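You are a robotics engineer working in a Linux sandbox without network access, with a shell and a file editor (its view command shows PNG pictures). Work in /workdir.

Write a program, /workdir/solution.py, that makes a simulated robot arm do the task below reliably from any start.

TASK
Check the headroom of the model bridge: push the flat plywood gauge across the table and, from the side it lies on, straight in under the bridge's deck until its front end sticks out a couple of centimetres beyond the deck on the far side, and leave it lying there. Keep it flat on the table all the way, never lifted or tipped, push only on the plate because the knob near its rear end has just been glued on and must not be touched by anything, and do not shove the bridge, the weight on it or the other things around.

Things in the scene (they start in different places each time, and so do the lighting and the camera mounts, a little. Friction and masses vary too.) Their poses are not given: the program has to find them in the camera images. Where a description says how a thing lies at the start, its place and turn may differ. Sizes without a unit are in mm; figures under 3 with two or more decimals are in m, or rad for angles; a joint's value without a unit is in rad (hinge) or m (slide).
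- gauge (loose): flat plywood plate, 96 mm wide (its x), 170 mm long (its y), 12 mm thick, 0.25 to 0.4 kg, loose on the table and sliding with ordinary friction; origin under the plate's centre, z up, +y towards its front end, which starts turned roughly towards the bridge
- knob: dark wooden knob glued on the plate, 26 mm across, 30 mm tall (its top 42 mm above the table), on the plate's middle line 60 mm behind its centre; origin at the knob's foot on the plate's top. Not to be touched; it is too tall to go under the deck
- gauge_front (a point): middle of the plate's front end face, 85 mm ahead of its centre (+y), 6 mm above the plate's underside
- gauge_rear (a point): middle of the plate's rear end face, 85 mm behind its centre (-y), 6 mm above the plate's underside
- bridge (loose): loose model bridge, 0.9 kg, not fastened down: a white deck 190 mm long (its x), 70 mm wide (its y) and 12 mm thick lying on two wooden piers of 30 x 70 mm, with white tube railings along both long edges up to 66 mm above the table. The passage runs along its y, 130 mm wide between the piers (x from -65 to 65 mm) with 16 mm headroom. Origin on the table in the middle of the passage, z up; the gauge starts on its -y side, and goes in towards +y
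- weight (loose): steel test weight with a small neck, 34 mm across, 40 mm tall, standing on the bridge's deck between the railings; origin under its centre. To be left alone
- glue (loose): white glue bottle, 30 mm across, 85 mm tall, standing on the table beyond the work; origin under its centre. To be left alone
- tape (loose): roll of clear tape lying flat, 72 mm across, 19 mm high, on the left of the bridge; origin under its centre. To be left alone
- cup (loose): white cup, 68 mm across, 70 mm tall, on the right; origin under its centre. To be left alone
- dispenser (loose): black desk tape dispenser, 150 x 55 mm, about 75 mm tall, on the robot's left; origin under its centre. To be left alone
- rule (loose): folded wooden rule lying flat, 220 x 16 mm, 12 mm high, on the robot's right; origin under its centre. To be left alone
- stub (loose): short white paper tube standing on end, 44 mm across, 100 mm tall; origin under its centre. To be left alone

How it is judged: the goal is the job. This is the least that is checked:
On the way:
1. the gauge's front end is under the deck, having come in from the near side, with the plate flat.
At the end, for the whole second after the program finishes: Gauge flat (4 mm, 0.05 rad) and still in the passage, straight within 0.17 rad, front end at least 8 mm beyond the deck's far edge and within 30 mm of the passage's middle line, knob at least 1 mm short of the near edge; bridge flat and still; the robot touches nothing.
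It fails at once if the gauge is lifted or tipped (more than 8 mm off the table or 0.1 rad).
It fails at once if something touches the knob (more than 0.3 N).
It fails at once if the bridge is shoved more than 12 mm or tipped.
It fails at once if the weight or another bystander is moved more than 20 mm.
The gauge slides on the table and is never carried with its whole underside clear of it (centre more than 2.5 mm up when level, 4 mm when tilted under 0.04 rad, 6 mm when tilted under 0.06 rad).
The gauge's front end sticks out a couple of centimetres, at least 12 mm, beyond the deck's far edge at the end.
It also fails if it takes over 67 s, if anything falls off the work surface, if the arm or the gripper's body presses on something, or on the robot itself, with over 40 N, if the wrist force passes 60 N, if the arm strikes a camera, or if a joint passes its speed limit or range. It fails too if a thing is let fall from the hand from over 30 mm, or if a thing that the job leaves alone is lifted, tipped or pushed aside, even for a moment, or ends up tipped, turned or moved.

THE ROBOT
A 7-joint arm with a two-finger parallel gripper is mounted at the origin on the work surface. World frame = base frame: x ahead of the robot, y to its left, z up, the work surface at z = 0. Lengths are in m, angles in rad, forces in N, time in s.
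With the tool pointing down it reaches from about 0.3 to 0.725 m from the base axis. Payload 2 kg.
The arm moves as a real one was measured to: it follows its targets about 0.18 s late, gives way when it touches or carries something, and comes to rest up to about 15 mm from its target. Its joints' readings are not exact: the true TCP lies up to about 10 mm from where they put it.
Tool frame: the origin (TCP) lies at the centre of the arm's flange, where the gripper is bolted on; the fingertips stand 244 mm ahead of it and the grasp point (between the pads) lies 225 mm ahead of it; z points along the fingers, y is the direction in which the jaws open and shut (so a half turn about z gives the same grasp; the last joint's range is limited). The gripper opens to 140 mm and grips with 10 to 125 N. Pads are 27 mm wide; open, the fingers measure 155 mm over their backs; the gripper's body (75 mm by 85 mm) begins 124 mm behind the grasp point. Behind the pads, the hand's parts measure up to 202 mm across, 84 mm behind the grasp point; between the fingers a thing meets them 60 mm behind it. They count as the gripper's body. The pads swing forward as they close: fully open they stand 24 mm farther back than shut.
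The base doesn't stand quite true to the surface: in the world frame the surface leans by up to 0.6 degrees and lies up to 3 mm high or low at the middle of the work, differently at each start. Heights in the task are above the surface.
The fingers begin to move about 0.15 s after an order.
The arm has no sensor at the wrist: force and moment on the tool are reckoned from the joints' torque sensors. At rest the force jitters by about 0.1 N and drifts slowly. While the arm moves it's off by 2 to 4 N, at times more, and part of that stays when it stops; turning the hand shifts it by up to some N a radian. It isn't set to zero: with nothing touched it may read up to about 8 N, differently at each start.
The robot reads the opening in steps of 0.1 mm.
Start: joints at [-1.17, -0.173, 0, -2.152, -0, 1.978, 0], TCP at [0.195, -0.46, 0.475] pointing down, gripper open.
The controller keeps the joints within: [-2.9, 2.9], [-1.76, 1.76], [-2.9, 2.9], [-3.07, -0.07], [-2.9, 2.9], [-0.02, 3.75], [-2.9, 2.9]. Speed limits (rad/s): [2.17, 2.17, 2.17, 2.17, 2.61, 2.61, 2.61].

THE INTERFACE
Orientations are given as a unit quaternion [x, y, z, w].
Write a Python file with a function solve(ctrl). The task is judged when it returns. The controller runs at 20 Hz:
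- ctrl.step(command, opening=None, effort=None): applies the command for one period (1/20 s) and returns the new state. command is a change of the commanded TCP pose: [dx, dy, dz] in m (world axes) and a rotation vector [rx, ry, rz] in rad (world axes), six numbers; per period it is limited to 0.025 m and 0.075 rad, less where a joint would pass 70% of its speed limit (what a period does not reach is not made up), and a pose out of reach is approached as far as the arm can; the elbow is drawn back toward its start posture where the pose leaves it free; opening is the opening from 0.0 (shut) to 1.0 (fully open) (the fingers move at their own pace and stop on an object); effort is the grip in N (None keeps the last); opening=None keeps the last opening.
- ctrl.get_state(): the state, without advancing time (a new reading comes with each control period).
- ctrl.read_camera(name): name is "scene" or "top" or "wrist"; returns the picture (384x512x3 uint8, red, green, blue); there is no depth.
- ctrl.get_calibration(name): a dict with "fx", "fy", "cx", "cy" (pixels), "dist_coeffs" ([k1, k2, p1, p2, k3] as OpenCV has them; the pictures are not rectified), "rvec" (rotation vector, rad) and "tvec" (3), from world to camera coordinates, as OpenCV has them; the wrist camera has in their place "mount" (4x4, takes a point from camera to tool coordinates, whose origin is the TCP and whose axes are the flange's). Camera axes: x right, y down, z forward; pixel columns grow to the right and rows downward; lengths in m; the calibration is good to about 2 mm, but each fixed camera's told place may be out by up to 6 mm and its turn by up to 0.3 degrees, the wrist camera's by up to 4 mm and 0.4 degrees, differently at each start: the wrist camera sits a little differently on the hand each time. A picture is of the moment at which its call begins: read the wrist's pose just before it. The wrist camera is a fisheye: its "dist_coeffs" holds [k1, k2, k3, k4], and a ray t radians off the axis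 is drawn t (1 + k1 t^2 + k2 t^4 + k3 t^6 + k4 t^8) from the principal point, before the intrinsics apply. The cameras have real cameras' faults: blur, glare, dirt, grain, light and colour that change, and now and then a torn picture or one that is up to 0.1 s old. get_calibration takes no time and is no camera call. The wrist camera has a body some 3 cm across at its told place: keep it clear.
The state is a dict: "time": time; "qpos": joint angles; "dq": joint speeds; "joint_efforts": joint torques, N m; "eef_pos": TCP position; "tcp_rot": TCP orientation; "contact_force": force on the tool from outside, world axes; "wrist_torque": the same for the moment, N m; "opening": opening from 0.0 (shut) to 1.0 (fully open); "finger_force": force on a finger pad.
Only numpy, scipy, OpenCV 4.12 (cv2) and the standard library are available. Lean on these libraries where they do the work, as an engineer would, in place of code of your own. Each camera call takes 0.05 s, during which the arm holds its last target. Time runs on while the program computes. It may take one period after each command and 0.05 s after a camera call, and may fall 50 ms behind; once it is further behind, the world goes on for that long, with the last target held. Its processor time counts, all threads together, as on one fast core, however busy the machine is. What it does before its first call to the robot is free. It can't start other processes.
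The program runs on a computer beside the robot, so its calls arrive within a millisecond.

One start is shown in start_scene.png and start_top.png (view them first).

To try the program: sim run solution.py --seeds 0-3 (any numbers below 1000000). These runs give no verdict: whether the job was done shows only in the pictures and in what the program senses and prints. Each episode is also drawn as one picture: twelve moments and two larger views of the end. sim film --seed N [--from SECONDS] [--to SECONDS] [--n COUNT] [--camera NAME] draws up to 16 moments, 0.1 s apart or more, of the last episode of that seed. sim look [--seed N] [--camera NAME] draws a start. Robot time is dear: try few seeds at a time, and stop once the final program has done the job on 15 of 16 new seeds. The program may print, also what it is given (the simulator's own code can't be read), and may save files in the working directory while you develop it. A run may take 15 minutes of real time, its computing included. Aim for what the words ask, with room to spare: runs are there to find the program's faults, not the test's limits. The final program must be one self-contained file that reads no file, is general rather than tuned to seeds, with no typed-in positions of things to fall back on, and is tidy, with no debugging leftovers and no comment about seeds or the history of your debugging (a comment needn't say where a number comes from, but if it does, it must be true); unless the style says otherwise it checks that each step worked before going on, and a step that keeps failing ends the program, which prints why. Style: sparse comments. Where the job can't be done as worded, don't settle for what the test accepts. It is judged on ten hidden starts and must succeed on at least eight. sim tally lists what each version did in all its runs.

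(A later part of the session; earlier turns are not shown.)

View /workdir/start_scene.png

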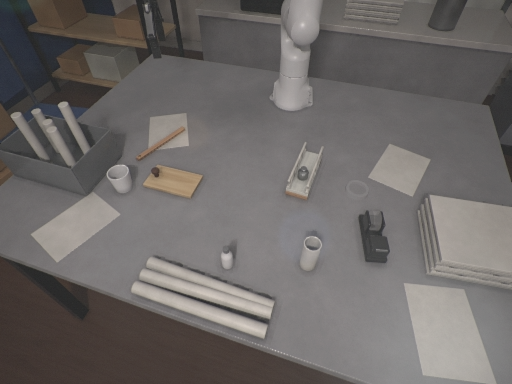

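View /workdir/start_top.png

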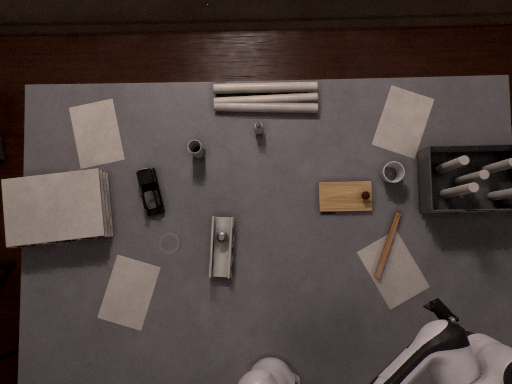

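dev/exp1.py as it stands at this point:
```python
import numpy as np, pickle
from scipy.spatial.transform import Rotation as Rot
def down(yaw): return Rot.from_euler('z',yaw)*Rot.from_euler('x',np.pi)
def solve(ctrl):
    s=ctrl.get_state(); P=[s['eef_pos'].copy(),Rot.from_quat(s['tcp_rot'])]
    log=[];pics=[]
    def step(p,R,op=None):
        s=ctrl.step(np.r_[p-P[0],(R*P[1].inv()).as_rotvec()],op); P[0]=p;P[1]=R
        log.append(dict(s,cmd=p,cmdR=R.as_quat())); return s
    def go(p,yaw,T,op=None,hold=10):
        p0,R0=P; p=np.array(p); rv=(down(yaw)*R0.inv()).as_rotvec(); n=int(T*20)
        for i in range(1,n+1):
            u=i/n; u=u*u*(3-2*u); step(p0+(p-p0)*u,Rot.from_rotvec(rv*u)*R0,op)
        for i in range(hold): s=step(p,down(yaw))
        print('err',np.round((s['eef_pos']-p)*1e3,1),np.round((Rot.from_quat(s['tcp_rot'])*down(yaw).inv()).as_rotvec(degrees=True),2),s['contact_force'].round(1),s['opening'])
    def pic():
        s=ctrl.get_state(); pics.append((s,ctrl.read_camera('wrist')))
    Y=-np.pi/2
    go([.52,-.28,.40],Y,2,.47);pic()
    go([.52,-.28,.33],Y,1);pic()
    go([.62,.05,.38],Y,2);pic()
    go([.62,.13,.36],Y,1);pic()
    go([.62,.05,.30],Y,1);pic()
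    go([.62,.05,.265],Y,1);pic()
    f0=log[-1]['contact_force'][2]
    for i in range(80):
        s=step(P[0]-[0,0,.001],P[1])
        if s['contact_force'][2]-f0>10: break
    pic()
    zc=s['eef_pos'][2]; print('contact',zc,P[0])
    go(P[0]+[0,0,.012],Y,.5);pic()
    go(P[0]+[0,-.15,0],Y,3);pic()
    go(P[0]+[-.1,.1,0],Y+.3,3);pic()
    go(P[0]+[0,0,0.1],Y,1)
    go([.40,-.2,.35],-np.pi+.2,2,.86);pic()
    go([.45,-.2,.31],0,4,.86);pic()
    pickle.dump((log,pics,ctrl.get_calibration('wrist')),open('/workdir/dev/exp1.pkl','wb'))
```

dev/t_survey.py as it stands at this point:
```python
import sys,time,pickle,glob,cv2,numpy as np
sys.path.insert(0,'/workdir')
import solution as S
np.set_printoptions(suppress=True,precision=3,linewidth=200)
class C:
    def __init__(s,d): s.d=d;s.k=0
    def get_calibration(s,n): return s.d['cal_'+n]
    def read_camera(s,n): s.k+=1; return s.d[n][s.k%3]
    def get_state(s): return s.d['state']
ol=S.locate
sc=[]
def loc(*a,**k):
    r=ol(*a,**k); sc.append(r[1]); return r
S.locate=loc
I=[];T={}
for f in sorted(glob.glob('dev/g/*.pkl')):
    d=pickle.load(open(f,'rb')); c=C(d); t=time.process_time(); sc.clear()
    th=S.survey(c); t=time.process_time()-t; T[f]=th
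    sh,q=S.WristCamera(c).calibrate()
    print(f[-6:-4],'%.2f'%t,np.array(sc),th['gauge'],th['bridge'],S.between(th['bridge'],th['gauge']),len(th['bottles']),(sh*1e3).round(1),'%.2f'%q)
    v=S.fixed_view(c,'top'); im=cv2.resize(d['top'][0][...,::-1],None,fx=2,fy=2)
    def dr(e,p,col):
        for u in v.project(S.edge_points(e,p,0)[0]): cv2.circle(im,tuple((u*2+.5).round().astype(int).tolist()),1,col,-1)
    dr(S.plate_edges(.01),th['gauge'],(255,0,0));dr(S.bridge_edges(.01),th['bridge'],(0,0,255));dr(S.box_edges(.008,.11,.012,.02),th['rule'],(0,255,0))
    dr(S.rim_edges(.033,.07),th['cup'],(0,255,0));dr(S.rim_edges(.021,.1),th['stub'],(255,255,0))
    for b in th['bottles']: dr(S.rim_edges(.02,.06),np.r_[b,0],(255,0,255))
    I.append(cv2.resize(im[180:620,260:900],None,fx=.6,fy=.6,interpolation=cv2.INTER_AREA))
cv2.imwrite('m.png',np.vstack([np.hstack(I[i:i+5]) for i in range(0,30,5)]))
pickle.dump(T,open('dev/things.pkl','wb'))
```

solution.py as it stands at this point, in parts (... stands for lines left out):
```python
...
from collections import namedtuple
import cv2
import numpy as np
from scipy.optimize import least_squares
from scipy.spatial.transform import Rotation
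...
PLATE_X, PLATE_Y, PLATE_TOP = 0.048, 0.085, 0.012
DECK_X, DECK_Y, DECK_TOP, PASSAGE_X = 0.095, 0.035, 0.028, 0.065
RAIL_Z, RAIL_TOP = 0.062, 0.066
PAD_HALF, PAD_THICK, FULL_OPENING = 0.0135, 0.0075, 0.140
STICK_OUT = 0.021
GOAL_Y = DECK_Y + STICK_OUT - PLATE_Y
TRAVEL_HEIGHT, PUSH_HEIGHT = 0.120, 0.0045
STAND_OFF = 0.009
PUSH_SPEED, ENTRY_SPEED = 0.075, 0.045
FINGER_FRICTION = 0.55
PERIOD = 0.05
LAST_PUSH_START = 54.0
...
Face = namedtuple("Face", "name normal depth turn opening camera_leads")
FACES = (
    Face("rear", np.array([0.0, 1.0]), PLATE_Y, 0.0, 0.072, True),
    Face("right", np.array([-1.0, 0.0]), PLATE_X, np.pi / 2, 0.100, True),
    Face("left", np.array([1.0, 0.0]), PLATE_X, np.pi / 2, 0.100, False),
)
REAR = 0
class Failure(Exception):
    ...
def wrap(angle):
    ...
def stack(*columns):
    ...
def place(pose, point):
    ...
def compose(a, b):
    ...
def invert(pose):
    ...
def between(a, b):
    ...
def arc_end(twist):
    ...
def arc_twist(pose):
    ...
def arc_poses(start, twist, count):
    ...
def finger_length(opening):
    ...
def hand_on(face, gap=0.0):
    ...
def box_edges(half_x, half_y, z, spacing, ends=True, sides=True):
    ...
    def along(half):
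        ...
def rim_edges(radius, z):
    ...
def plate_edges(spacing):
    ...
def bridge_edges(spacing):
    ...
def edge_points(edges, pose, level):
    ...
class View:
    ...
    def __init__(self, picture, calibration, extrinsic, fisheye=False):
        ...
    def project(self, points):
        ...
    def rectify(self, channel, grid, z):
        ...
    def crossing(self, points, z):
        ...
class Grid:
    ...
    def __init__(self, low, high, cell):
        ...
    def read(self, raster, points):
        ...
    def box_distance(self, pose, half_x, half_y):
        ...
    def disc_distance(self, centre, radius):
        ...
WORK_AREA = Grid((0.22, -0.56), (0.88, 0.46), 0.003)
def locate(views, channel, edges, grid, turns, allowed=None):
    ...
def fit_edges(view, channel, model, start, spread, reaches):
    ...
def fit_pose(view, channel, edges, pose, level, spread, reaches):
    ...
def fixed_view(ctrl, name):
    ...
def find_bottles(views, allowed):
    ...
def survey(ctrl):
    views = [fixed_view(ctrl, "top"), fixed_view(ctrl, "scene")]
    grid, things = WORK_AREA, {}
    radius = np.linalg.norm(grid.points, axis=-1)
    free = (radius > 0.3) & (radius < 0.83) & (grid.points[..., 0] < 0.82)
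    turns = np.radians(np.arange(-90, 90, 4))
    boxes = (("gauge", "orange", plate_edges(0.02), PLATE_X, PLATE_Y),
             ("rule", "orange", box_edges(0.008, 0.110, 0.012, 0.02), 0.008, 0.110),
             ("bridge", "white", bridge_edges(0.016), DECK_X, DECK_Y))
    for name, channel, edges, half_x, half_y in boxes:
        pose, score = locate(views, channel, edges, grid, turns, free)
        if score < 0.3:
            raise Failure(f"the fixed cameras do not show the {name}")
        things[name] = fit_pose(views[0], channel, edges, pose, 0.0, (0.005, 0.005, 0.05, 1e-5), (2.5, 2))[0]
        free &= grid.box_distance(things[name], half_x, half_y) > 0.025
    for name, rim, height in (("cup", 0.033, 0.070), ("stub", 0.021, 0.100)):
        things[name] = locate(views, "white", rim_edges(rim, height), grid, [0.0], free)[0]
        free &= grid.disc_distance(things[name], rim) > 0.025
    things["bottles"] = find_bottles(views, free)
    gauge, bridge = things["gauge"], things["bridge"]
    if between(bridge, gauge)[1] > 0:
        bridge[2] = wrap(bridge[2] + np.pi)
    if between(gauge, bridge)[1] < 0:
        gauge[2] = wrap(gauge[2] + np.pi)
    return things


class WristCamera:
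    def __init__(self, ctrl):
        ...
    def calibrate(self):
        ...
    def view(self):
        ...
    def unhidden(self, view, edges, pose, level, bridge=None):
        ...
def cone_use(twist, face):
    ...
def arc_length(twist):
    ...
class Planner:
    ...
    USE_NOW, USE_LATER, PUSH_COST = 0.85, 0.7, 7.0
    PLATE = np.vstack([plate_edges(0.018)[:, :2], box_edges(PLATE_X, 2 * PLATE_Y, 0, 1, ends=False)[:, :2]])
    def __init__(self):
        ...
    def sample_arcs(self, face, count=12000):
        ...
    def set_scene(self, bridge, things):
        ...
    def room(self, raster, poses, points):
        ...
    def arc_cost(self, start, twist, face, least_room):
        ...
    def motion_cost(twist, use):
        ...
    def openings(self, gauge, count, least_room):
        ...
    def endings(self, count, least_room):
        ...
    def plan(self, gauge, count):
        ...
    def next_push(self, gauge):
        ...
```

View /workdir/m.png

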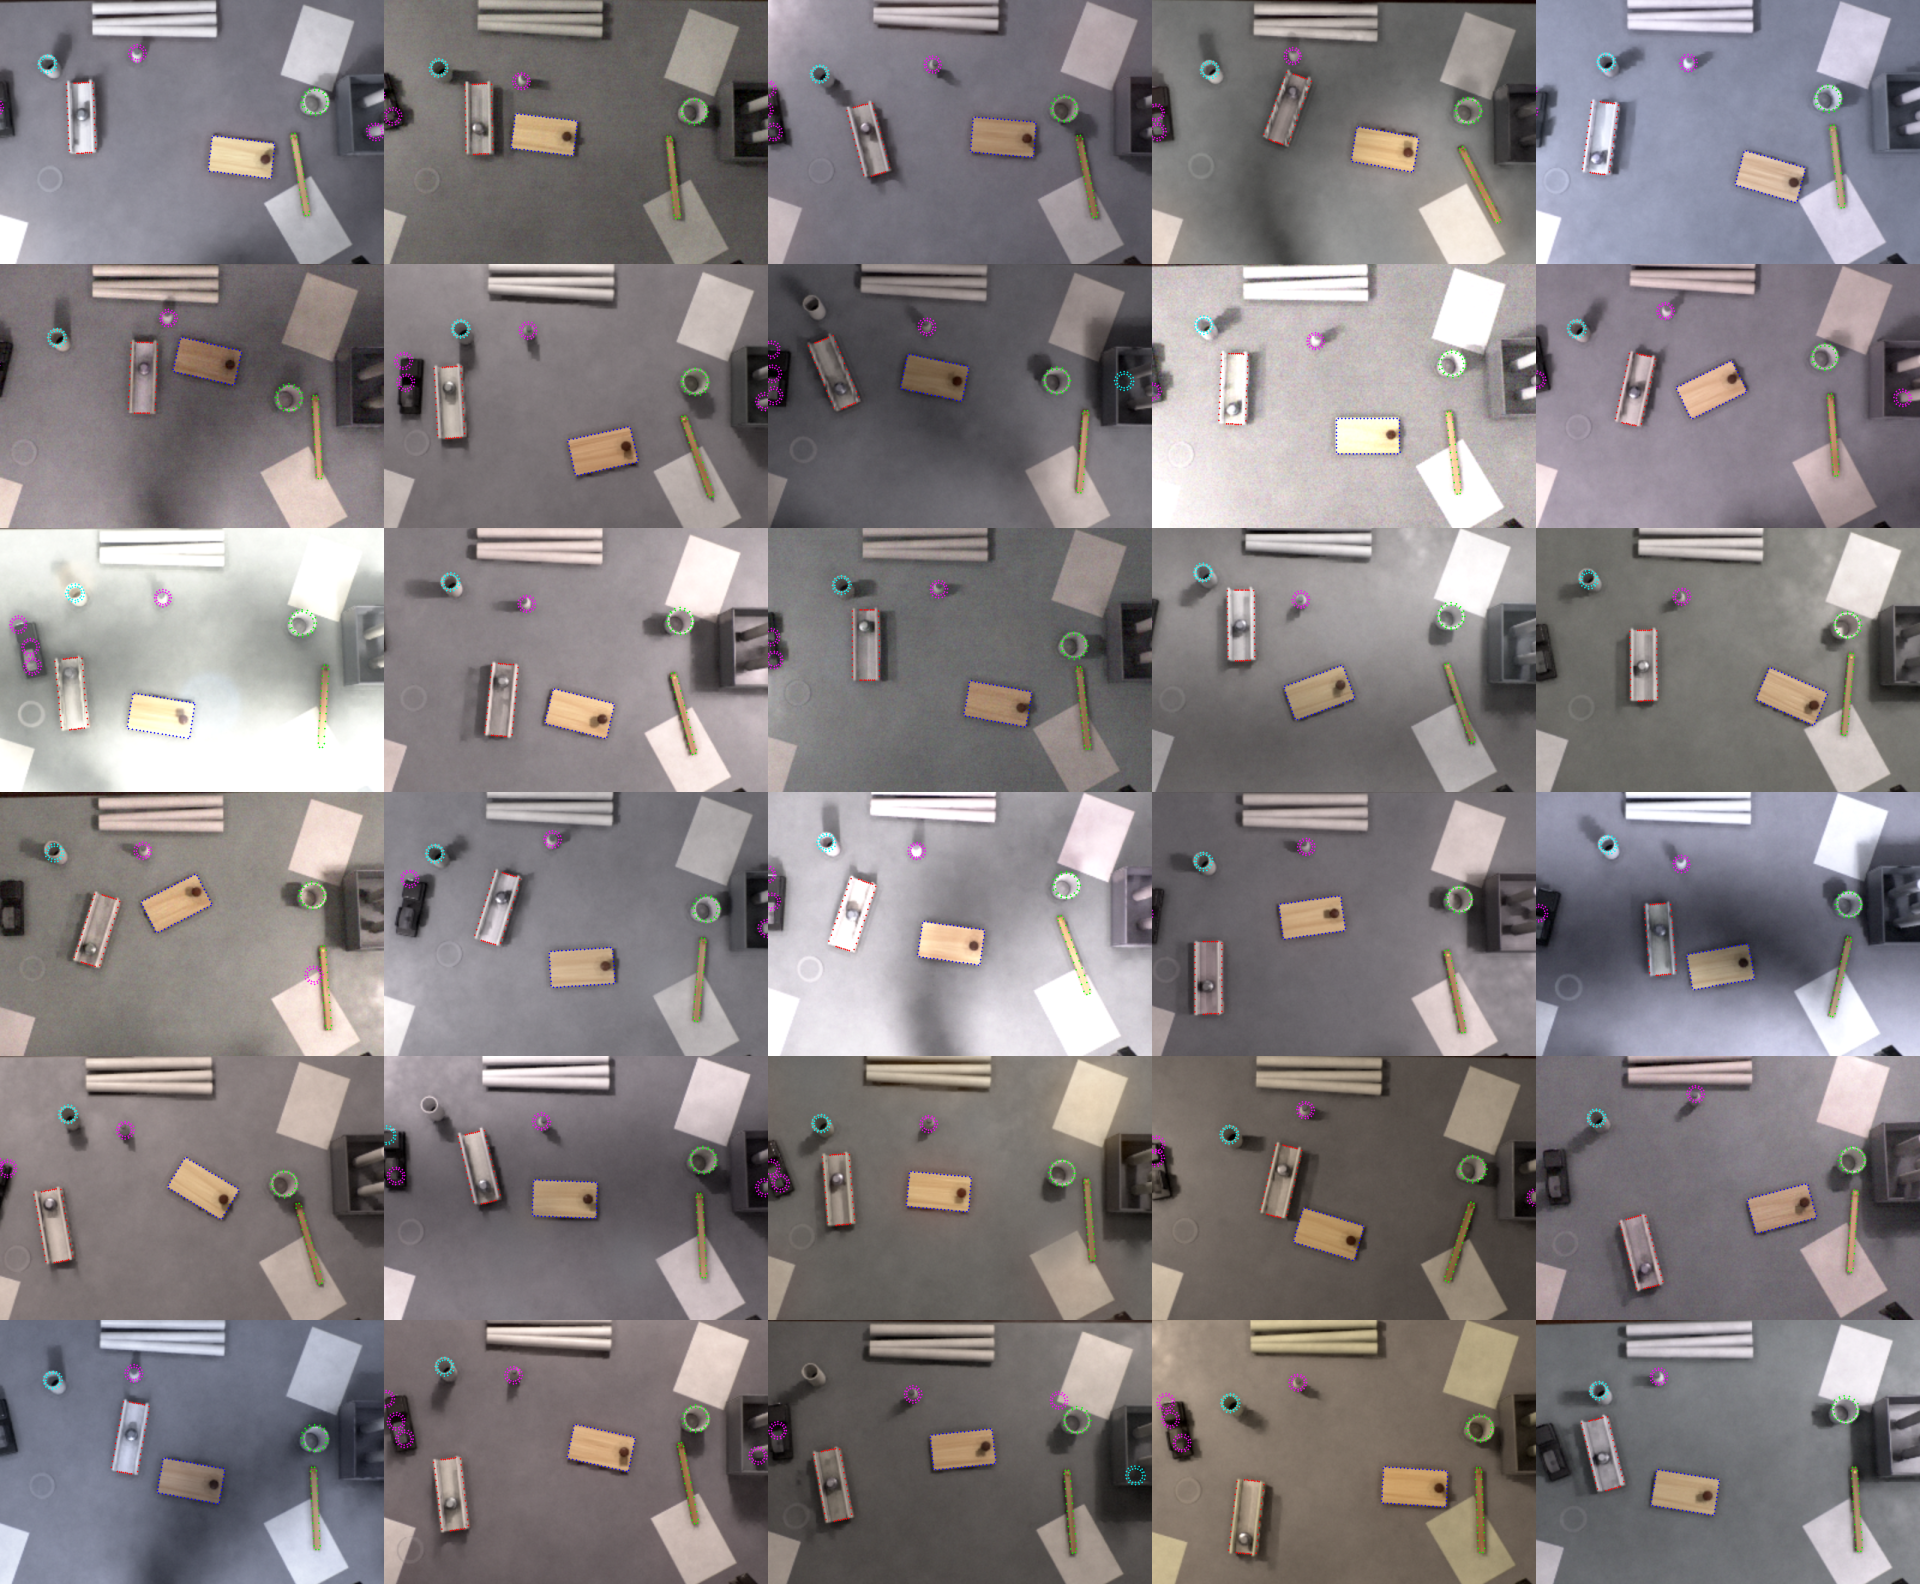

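```bash
cd /workdir; python3 - <<'E'
s=open('solution.py').read()
s=s.replace('''(radius < 0.83) & (grid.points[..., 0] < 0.82)''','''(radius < 0.88) & (grid.points[..., 0] < 0.82)''')
s=s.replace('''    things["bottles"] = find_bottles(views, free)
''','')
s=s.replace('''        gauge[2] = wrap(gauge[2] + np.pi)
''','''        gauge[2] = wrap(gauge[2] + np.pi)
    near_side = place(invert(bridge), grid.points)[..., 1] < DECK_Y
    things["bottles"] = find_bottles(views, free & near_side)
''')
open('solution.py','w').write(s)
E
python3 dev/t_survey.py >/dev/null; cp m.png m2.png
cat > dev/t_w.py <<'E'
import sys,time,pickle,glob,cv2,numpy as np
sys.path.insert(0,'/workdir')
import solution as S
np.set_printoptions(suppress=True,precision=4,linewidth=200)
class C:
    def __init__(s,d): s.d=d;s.k=0
    def get_calibration(s,n): return s.d['cal_'+n]
    def read_camera(s,n): s.k+=1; return s.d[n][s.k%3]
    def get_state(s): return s.d['state']
of=S.fit_edges; last={}
def fe(view,ch,model,*a):
    r=of(view,ch,model,*a); last['p']=view.project(model(r[0])[0]); return r
S.fit_edges=fe
I=[]
for n in (1,12,24,15):
    d=pickle.load(open('dev/g/%02d.pkl'%n,'rb')); c=C(d); w=S.WristCamera(c); print(w.calibrate())
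    im=cv2.resize(d['wrist'][0][...,::-1],None,fx=5,fy=5,interpolation=cv2.INTER_CUBIC); im=cv2.convertScaleAbs(im,alpha=1.6)
    for u in last['p']: cv2.circle(im,tuple((u*5+2).round().astype(int).tolist()),2,(0,0,255),-1)
    I.append(np.hstack([im[1000:1500,400:780],im[1000:1500,1700:2080]]))
    if n==1: w1=w;c1=c
log,pics,cal=pickle.load(open('dev/exp1.pkl','rb'))
th=pickle.load(open('dev/things.pkl','rb'))['dev/g/01.pkl']
J=[]
for k,name in ((0,'gauge'),(1,'gauge'),(10,'gauge'),(11,'gauge'),(3,'bridge'),(2,'bridge')):
    c1.d['state']=pics[k][0]; c1.d['wrist']=[pics[k][1]]*3
    t=time.process_time();v=w1.view()
    e,ch=(S.plate_edges(.006),'wood') if name=='gauge' else (S.bridge_edges(.005),'white')
    p=th[name]; e=w1.unhidden(v,e,p,0)
    p,sc=S.locate([v],ch,e[::2],S.Grid(p[:2]-.14,p[:2]+.14,.002),p[2]+np.radians(np.arange(-6,7,2)))
    t1=time.process_time()
    p,z,q=S.fit_pose(v,ch,e,p,0,(.01,.01,.05,.01),(6,3,3)); print(k,name,p,'%.4f'%z,q,sc,t1-t,time.process_time()-t1)
    im=cv2.resize(pics[k][1][...,::-1],None,fx=2,fy=2,interpolation=cv2.INTER_CUBIC)
    for u in last['p']: cv2.circle(im,tuple((u*2+.5).round().astype(int).tolist()),1,(0,0,255),-1)
    J.append(im[:,250:760][:720])
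cv2.imwrite('m.png',np.vstack([np.hstack(I[:2]),np.hstack(I[2:])]))
cv2.imwrite('m3.png',np.vstack([np.hstack(J[:3]),np.hstack(J[3:])]))
E
python3 dev/t_w.py
cat > dev/t_plan.py <<'E'
import sys,time,pickle,glob,cv2,numpy as np
sys.path.insert(0,'/workdir')
import solution as S
np.set_printoptions(suppress=True,precision=3,linewidth=200)
P=S.Planner(); print([len(a) for a in P.arcs])
for f,th in pickle.load(open('dev/things.pkl','rb')).items():
    t=time.process_time();P.set_scene(th['bridge'],th);t1=time.process_time(); ch=P.plan(th['gauge'],300)
    print(f[-6:-4],'%.2f %.2f'%(t1-t,time.process_time()-t1),S.between(th['bridge'],th['gauge']),ch and ' | '.join('%s %.0f,%.0f,%.0f u%.2f'%(S.FACES[k].name,t[0]*1e3,t[1]*1e3,np.degrees(t[2]),S.cone_use(t,S.FACES[k])) for k,t in ch))
E
python3 dev/t_plan.py
```

View /workdir/m.png

View /workdir/m3.png

```text
(array([-0.0015, -0.0036,  0.0027]), np.float64(0.5416666666666666))
(array([ 0.0013, -0.0012,  0.0044]), np.float64(0.625))
(array([ 0.0034, -0.004 ,  0.0011]), np.float64(0.4791666666666667))
(array([ 0.0005, -0.0046,  0.0046]), np.float64(0.625))
0 gauge [ 0.522  -0.2391 -0.1469] 0.0039 1.0 0.96509016 0.018151158 0.010742664999999763
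1 gauge [ 0.5229 -0.2367 -0.145 ] 0.0032 0.9879518072289156 0.9460088 0.015329106999999897 0.009913013999999887
10 gauge [ 0.5242 -0.2359 -0.1419] 0.0045 1.0 0.95267844 0.01656073700000027 0.011395335000000006
11 gauge [ 0.5135 -0.2363 -0.1343] 0.0187 0.8 0.8136188 0.013360636000000259 0.011604025000000018
3 bridge [0.6434 0.195  0.0225] 0.0010 0.7023809523809523 0.9554239 0.0167143369999998 0.016350827000000123
2 bridge [0.6429 0.1894 0.0274] -0.0012 0.75 0.9349378 0.017099237000000045 0.012704195999999612
[2779, 2627, 2649]
01 0.22 0.31 [-0.129 -0.42  -0.181] rear -2,183,-21 u0.34 | rear 36,123,31 u0.52 | rear 0,113,0 u0.00
02 0.16 0.11 [-0.046 -0.172 -0.15 ] left 27,3,3 u0.20 | rear 7,29,3 u0.41 | rear 0,114,0 u0.00
03 0.15 0.17 [-0.088 -0.349 -0.354] right -55,-17,-21 u0.61 | rear 56,267,41 u0.38 | rear 0,82,0 u0.00
04 0.14 0.23 [-0.013 -0.283  0.167] rear 23,125,-10 u0.63 | rear 0,127,0 u0.00
05 0.13 0.28 [-0.047 -0.455 -0.158] rear 8,207,3 u0.07 | rear 5,87,7 u0.11 | rear 0,135,0 u0.00
06 0.13 0.09 [ 0.053 -0.17  -0.187] None
07 0.14 0.19 [-0.157 -0.391  0.144] left 126,2,-15 u0.08 | rear 19,221,7 u0.16 | rear 0,139,0 u0.00
08 0.13 0.10 [-0.113 -0.241 -0.606] None
09 0.14 0.19 [-0.117 -0.36   0.028] rear -46,128,-51 u0.73 | rear 53,152,49 u0.60 | rear 0,87,0 u0.00
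10 0.15 0.21 [ 0.043 -0.198  0.665] left 18,-1,-3 u0.20 | rear -35,85,-35 u0.69 | rear 0,89,0 u0.00
11 0.15 0.20 [-0.085 -0.226 -0.274] left 85,10,23 u0.39 | rear 4,65,-7 u0.49 | rear 0,129,0 u0.00
12 0.13 0.17 [-0.018 -0.208 -0.154] rear 14,57,9 u0.43 | rear 0,124,0 u0.00
13 0.13 0.20 [-0.162 -0.35  -0.188] rear -20,151,-42 u0.71 | rear 55,123,53 u0.74 | rear 0,103,0 u0.00
14 0.15 0.07 [-0.184 -0.202  0.333] None
15 0.12 0.23 [-0.089 -0.392 -0.435] rear 4,76,1 u0.10 | rear 20,165,24 u0.22 | rear 0,140,0 u0.00
16 0.13 0.17 [ 0.132 -0.179  0.765] right -130,-5,-37 u0.27 | rear -14,87,-7 u0.29 | rear 0,123,0 u0.00
17 0.14 0.17 [-0.087 -0.257  0.355] left 102,-10,-14 u0.21 | rear -11,86,-6 u0.22 | rear 0,130,0 u0.00
18 0.13 0.18 [ 0.011 -0.271  0.182] rear -1,107,-10 u0.29 | rear 0,136,0 u0.00
19 0.12 0.16 [ 0.155 -0.272  0.115] right -88,13,-16 u0.30 | right -64,9,12 u0.26 | rear -3,77,-3 u0.07 | rear 0,138,0 u0.00
20 0.12 0.13 [-0.087 -0.155  0.084] left 87,-7,-5 u0.14 | rear 0,129,0 u0.00
21 0.12 0.17 [ 0.024 -0.404 -0.735] right -79,17,32 u0.41 | rear 22,190,10 u0.21 | rear 0,139,0 u0.00
22 0.14 0.07 [-0.134 -0.197 -0.28 ] None
23 0.13 0.16 [-0.03  -0.265 -0.18 ] rear 20,113,10 u0.31 | rear 0,126,0 u0.00
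24 0.14 0.16 [-0.109 -0.153 -0.067] left 109,-5,4 u0.09 | rear 0,133,0 u0.00
25 0.12 0.25 [ 0.014 -0.392 -0.005] rear -15,224,0 u0.15 | rear 0,139,0 u0.00
26 0.13 0.17 [-0.085 -0.18  -0.001] left 38,4,5 u0.20 | left 47,4,-5 u0.16 | rear 0,140,0 u0.00
27 0.15 0.21 [ 0.07  -0.412 -0.354] rear 45,161,55 u0.68 | rear -54,139,-35 u0.69 | rear 0,110,0 u0.00
28 0.13 0.18 [ 0.026 -0.357 -0.098] rear 4,45,8 u0.40 | rear -28,144,-3 u0.40 | rear 0,140,0 u0.00
29 0.12 0.20 [ 0.124 -0.429  0.04 ] rear 14,193,35 u0.44 | rear -37,126,-37 u0.51 | rear 0,110,0 u0.00
30 0.13 0.18 [-0.153 -0.18  -0.413] left 108,11,24 u0.31 | left 43,5,-3 u0.20 | rear 2,20,2 u0.21 | rear 0,137,0 u0.00
```

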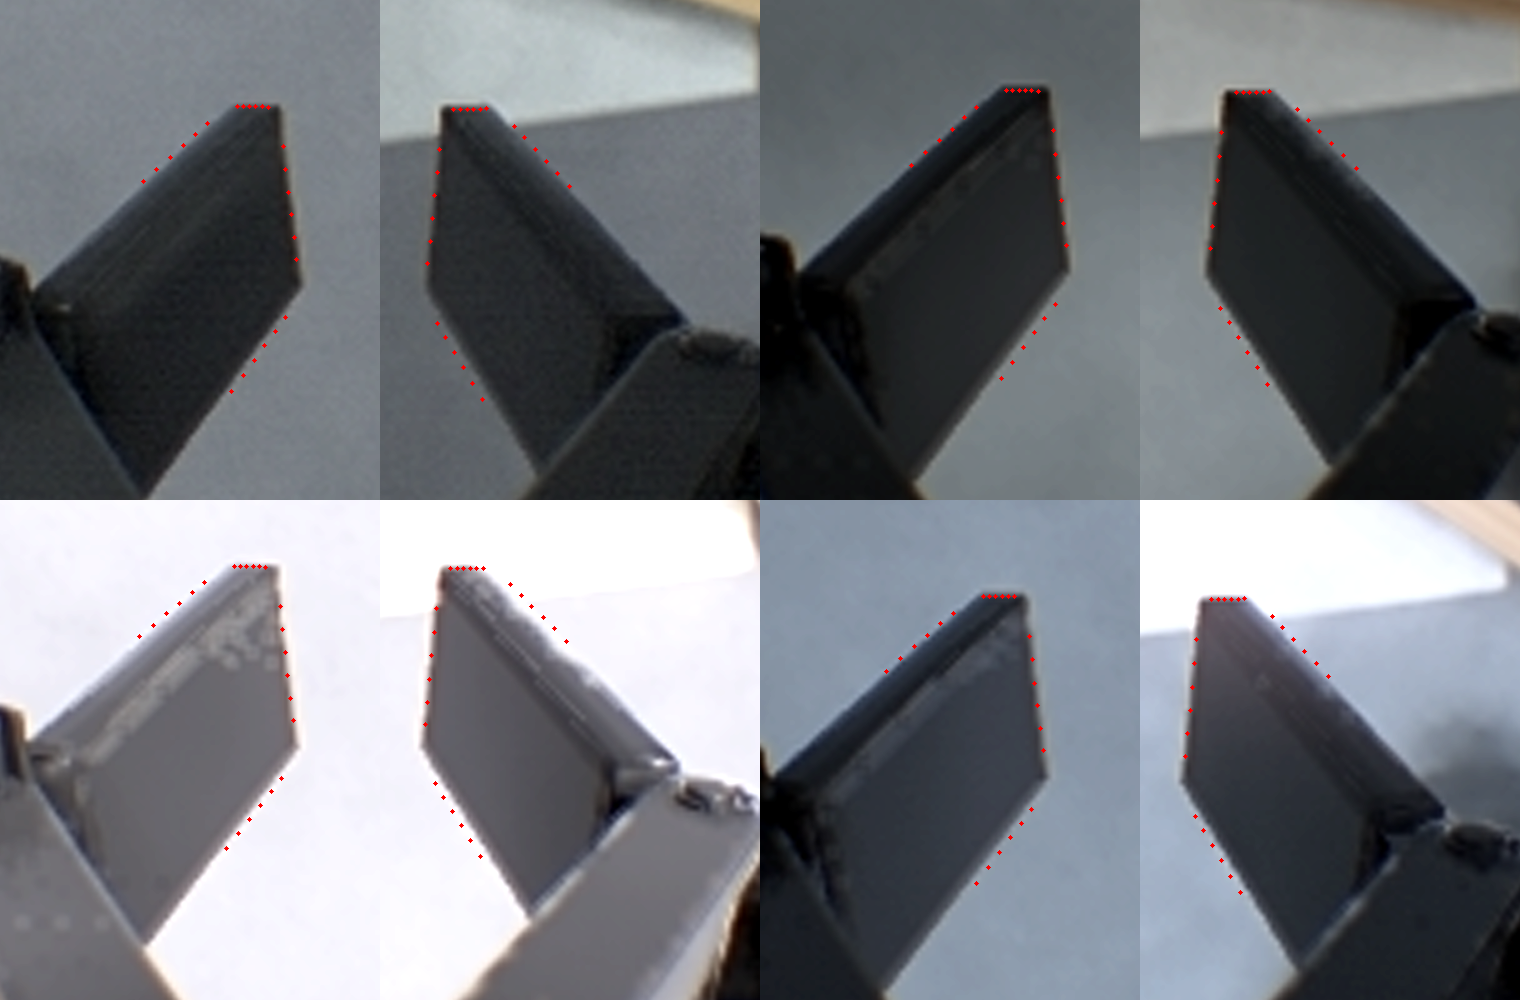

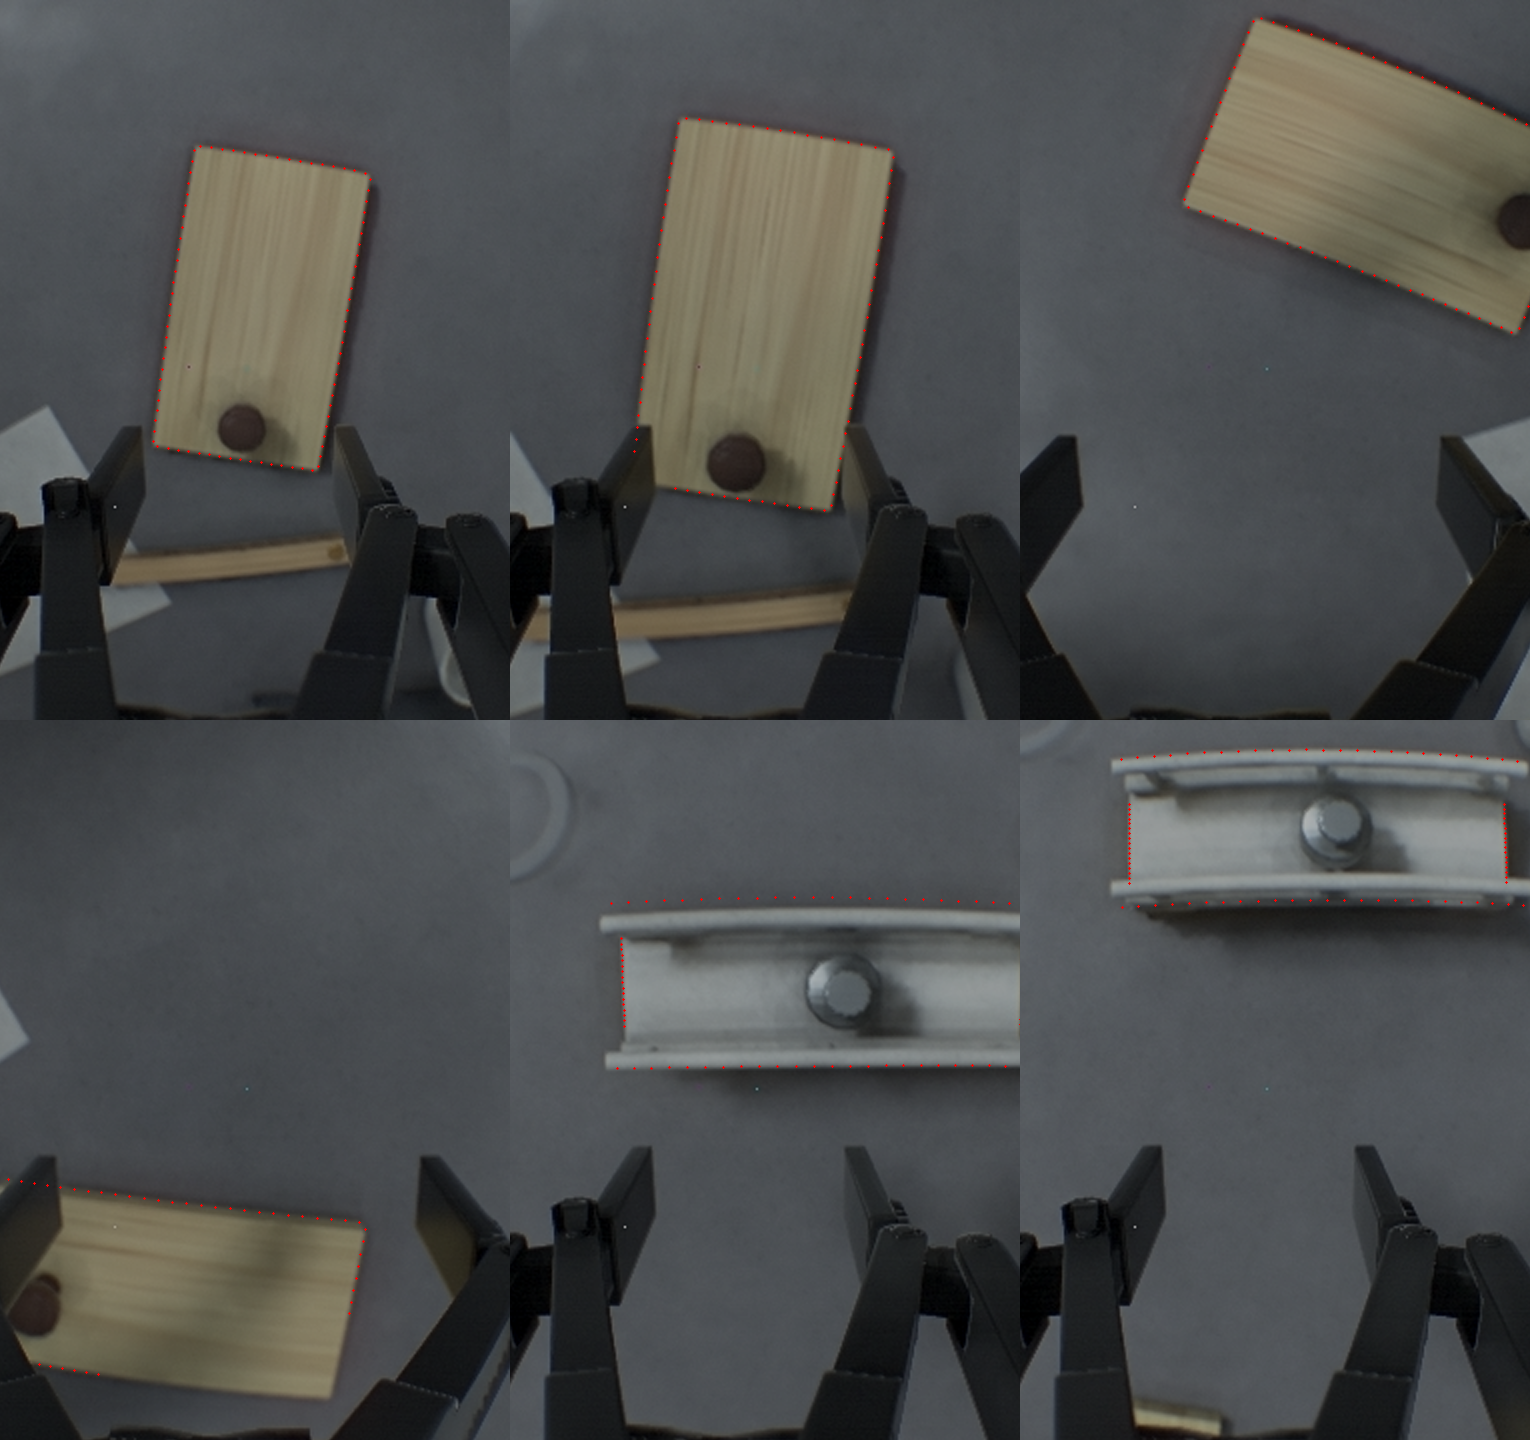

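```bash
cd /workdir; cat > dev/t_st.py <<'E'
import sys,time,pickle,glob,cv2,numpy as np
sys.path.insert(0,'/workdir')
import solution as S
np.set_printoptions(suppress=True,precision=0,linewidth=200)
for f,th in pickle.load(open('dev/things.pkl','rb')).items():
    b=th['bridge'];g=th['gauge']
    bt=th['bottles']; k=np.argmin(np.hypot(*(bt-[.75,0]).T))
    print(f[-6:-4],'glue',bt[k]*1e3,len(bt),'inB',S.place(S.invert(b),bt[k])*1e3,'stub',S.between(b,th['stub'])[:2]*1e3,'cupB',S.between(b,th['cup'])[:2]*1e3,'cupG',S.between(g,th['cup'])[:2]*1e3,'gauge',S.between(b,g)*[1e3,1e3,57.3])
I=[]
from scipy.spatial.transform import Rotation
for n in (6,8,14,22):
    d=pickle.load(open('dev/g/%02d.pkl'%n,'rb')); th=pickle.load(open('dev/things.pkl','rb'))['dev/g/%02d.pkl'%n]
    class C:
        k=0
        def get_calibration(s,n): return d['cal_'+n]
        def read_camera(s,n): s.k+=1; return d[n][s.k%3]
    r=[]
    for cam in ('top','scene'):
        v=S.fixed_view(C(),cam); v.rgb=d[cam][0][...,::-1].copy(); G=S.Grid((.4,-.25),(.85,.3),.0012)
        im=v.rectify('rgb',G,0)
        P=S.place(th['bridge'],np.array([[-.048,.056],[.048,.056],[.048,-.22],[-.048,-.22]]))
        cv2.polylines(im,[((P-[G.x,G.y])/G.cell).astype(np.int32)],True,(0,0,255))
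        for b in th['bottles']: cv2.circle(im,tuple(((b-[G.x,G.y])/G.cell).astype(int).tolist()),12,(255,0,255))
        r.append(im[::-1])
    I.append(np.vstack(r))
cv2.imwrite('m.png',np.hstack(I))
E
python3 dev/t_st.py
```

View /workdir/m.png

```text
01 glue [796.  58.] 3 inB [ 160. -157.] stub [135.  75.] cupB [   2. -613.] cupG [ 164. -166.] gauge [-129. -420.  -10.]
02 glue [727.  49.] 1 inB [  93. -114.] stub [127.  97.] cupB [  -2. -567.] cupG [ 103. -384.] gauge [ -46. -172.   -9.]
03 glue [748.   1.] 2 inB [ 145. -216.] stub [192.  74.] cupB [ -60. -514.] cupG [  83. -145.] gauge [ -88. -349.  -20.]
04 glue [793.  58.] 1 inB [135.  34.] stub [ 20. 220.] cupB [ 150. -449.] cupG [ 133. -191.] gauge [ -13. -283.   10.]
05 glue [760.   7.] 1 inB [ 222. -202.] stub [190.   6.] cupB [ 170. -576.] cupG [233. -85.] gauge [ -47. -455.   -9.]
06 glue [799. -38.] 1 inB [157. -60.] stub [ 86. 223.] cupB [ -42. -380.] cupG [ -54. -224.] gauge [  53. -170.  -11.]
07 glue [757.  55.] 3 inB [ 172. -216.] stub [180. -45.] cupB [   3. -637.] cupG [ 123. -266.] gauge [-157. -391.    8.]
08 glue [769. -14.] 1 inB [  15. -271.] stub [174. -20.] cupB [-249. -528.] cupG [  51. -313.] gauge [-113. -241.  -35.]
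09 glue [742. -20.] 2 inB [ 129. -212.] stub [156.  77.] cupB [  76. -573.] cupG [ 187. -218.] gauge [-117. -360.    2.]
10 glue [790.  70.] 3 inB [219. -34.] stub [119. 177.] cupB [ 184. -470.] cupG [ -57. -302.] gauge [  43. -198.   38.]
11 glue [748.  -2.] 1 inB [ 224. -266.] stub [254. -40.] cupB [ 114. -622.] cupG [ 298. -328.] gauge [ -85. -226.  -16.]
12 glue [736.  37.] 1 inB [256. -41.] stub [287. 157.] cupB [ 245. -446.] cupG [ 297. -194.] gauge [ -18. -208.   -9.]
13 glue [775. -32.] 1 inB [ 143. -194.] stub [149.  58.] cupB [ -13. -545.] cupG [ 182. -164.] gauge [-162. -350.  -11.]
14 glue [724.  22.] 1 inB [  61. -158.] stub [128.  91.] cupB [   8. -549.] cupG [  69. -391.] gauge [-184. -202.   19.]
15 glue [742.  52.] 1 inB [ 178. -102.] stub [226. 139.] cupB [  92. -535.] cupG [224. -53.] gauge [ -89. -392.  -25.]
16 glue [793.  43.] 2 inB [236. -54.] stub [166. 163.] cupB [ 246. -514.] cupG [-150. -321.] gauge [ 132. -179.   44.]
17 glue [796.  -2.] 3 inB [213. -85.] stub [ 83. 190.] cupB [ 150. -517.] cupG [ 132. -326.] gauge [ -87. -257.   20.]
18 glue [760.  43.] 1 inB [ 212. -107.] stub [152. 119.] cupB [ 247. -508.] cupG [ 190. -275.] gauge [  11. -271.   10.]
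19 glue [802.   4.] 1 inB [ 339. -261.] stub [298.   4.] cupB [ 187. -656.] cupG [ -12. -385.] gauge [ 155. -272.    7.]
20 glue [733.  13.] 1 inB [193. -73.] stub [251. 112.] cupB [  47. -503.] cupG [ 105. -358.] gauge [ -87. -155.    5.]
21 glue [757.  73.] 1 inB [ 210. -227.] stub [270. -92.] cupB [  -7. -607.] cupG [ 113. -171.] gauge [  24. -404.  -42.]
22 glue [757.  10.] 3 inB [  74. -185.] stub [178.  83.] cupB [-126. -563.] cupG [ 109. -350.] gauge [-134. -197.  -16.]
23 glue [742.  -8.] 1 inB [ 150. -253.] stub [169.  26.] cupB [ -14. -591.] cupG [  74. -318.] gauge [ -30. -265.  -10.]
24 glue [790.  43.] 3 inB [195. -20.] stub [ 81. 153.] cupB [ 136. -479.] cupG [ 267. -309.] gauge [-109. -153.   -4.]
25 glue [814. -14.] 1 inB [ 368. -247.] stub [365.  20.] cupB [  88. -595.] cupG [  75. -203.] gauge [  14. -392.   -0.]
26 glue [781.  76.] 1 inB [168.  21.] stub [105. 221.] cupB [  81. -476.] cupG [ 166. -296.] gauge [ -85. -180.   -0.]
27 glue [775.  88.] 3 inB [ 291. -203.] stub [331. -27.] cupB [ 108. -663.] cupG [ 123. -222.] gauge [  70. -412.  -20.]
28 glue [751.  55.] 2 inB [ 193. -254.] stub [296.  -6.] cupB [  36. -661.] cupG [  40. -302.] gauge [  26. -357.   -6.]
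29 glue [769.  46.] 1 inB [361. -94.] stub [284.  69.] cupB [ 290. -571.] cupG [ 160. -149.] gauge [ 124. -429.    2.]
30 glue [793.  82.] 1 inB [ 157. -190.] stub [151. -35.] cupB [ -53. -634.] cupG [ 273. -376.] gauge [-153. -180.  -24.]
```

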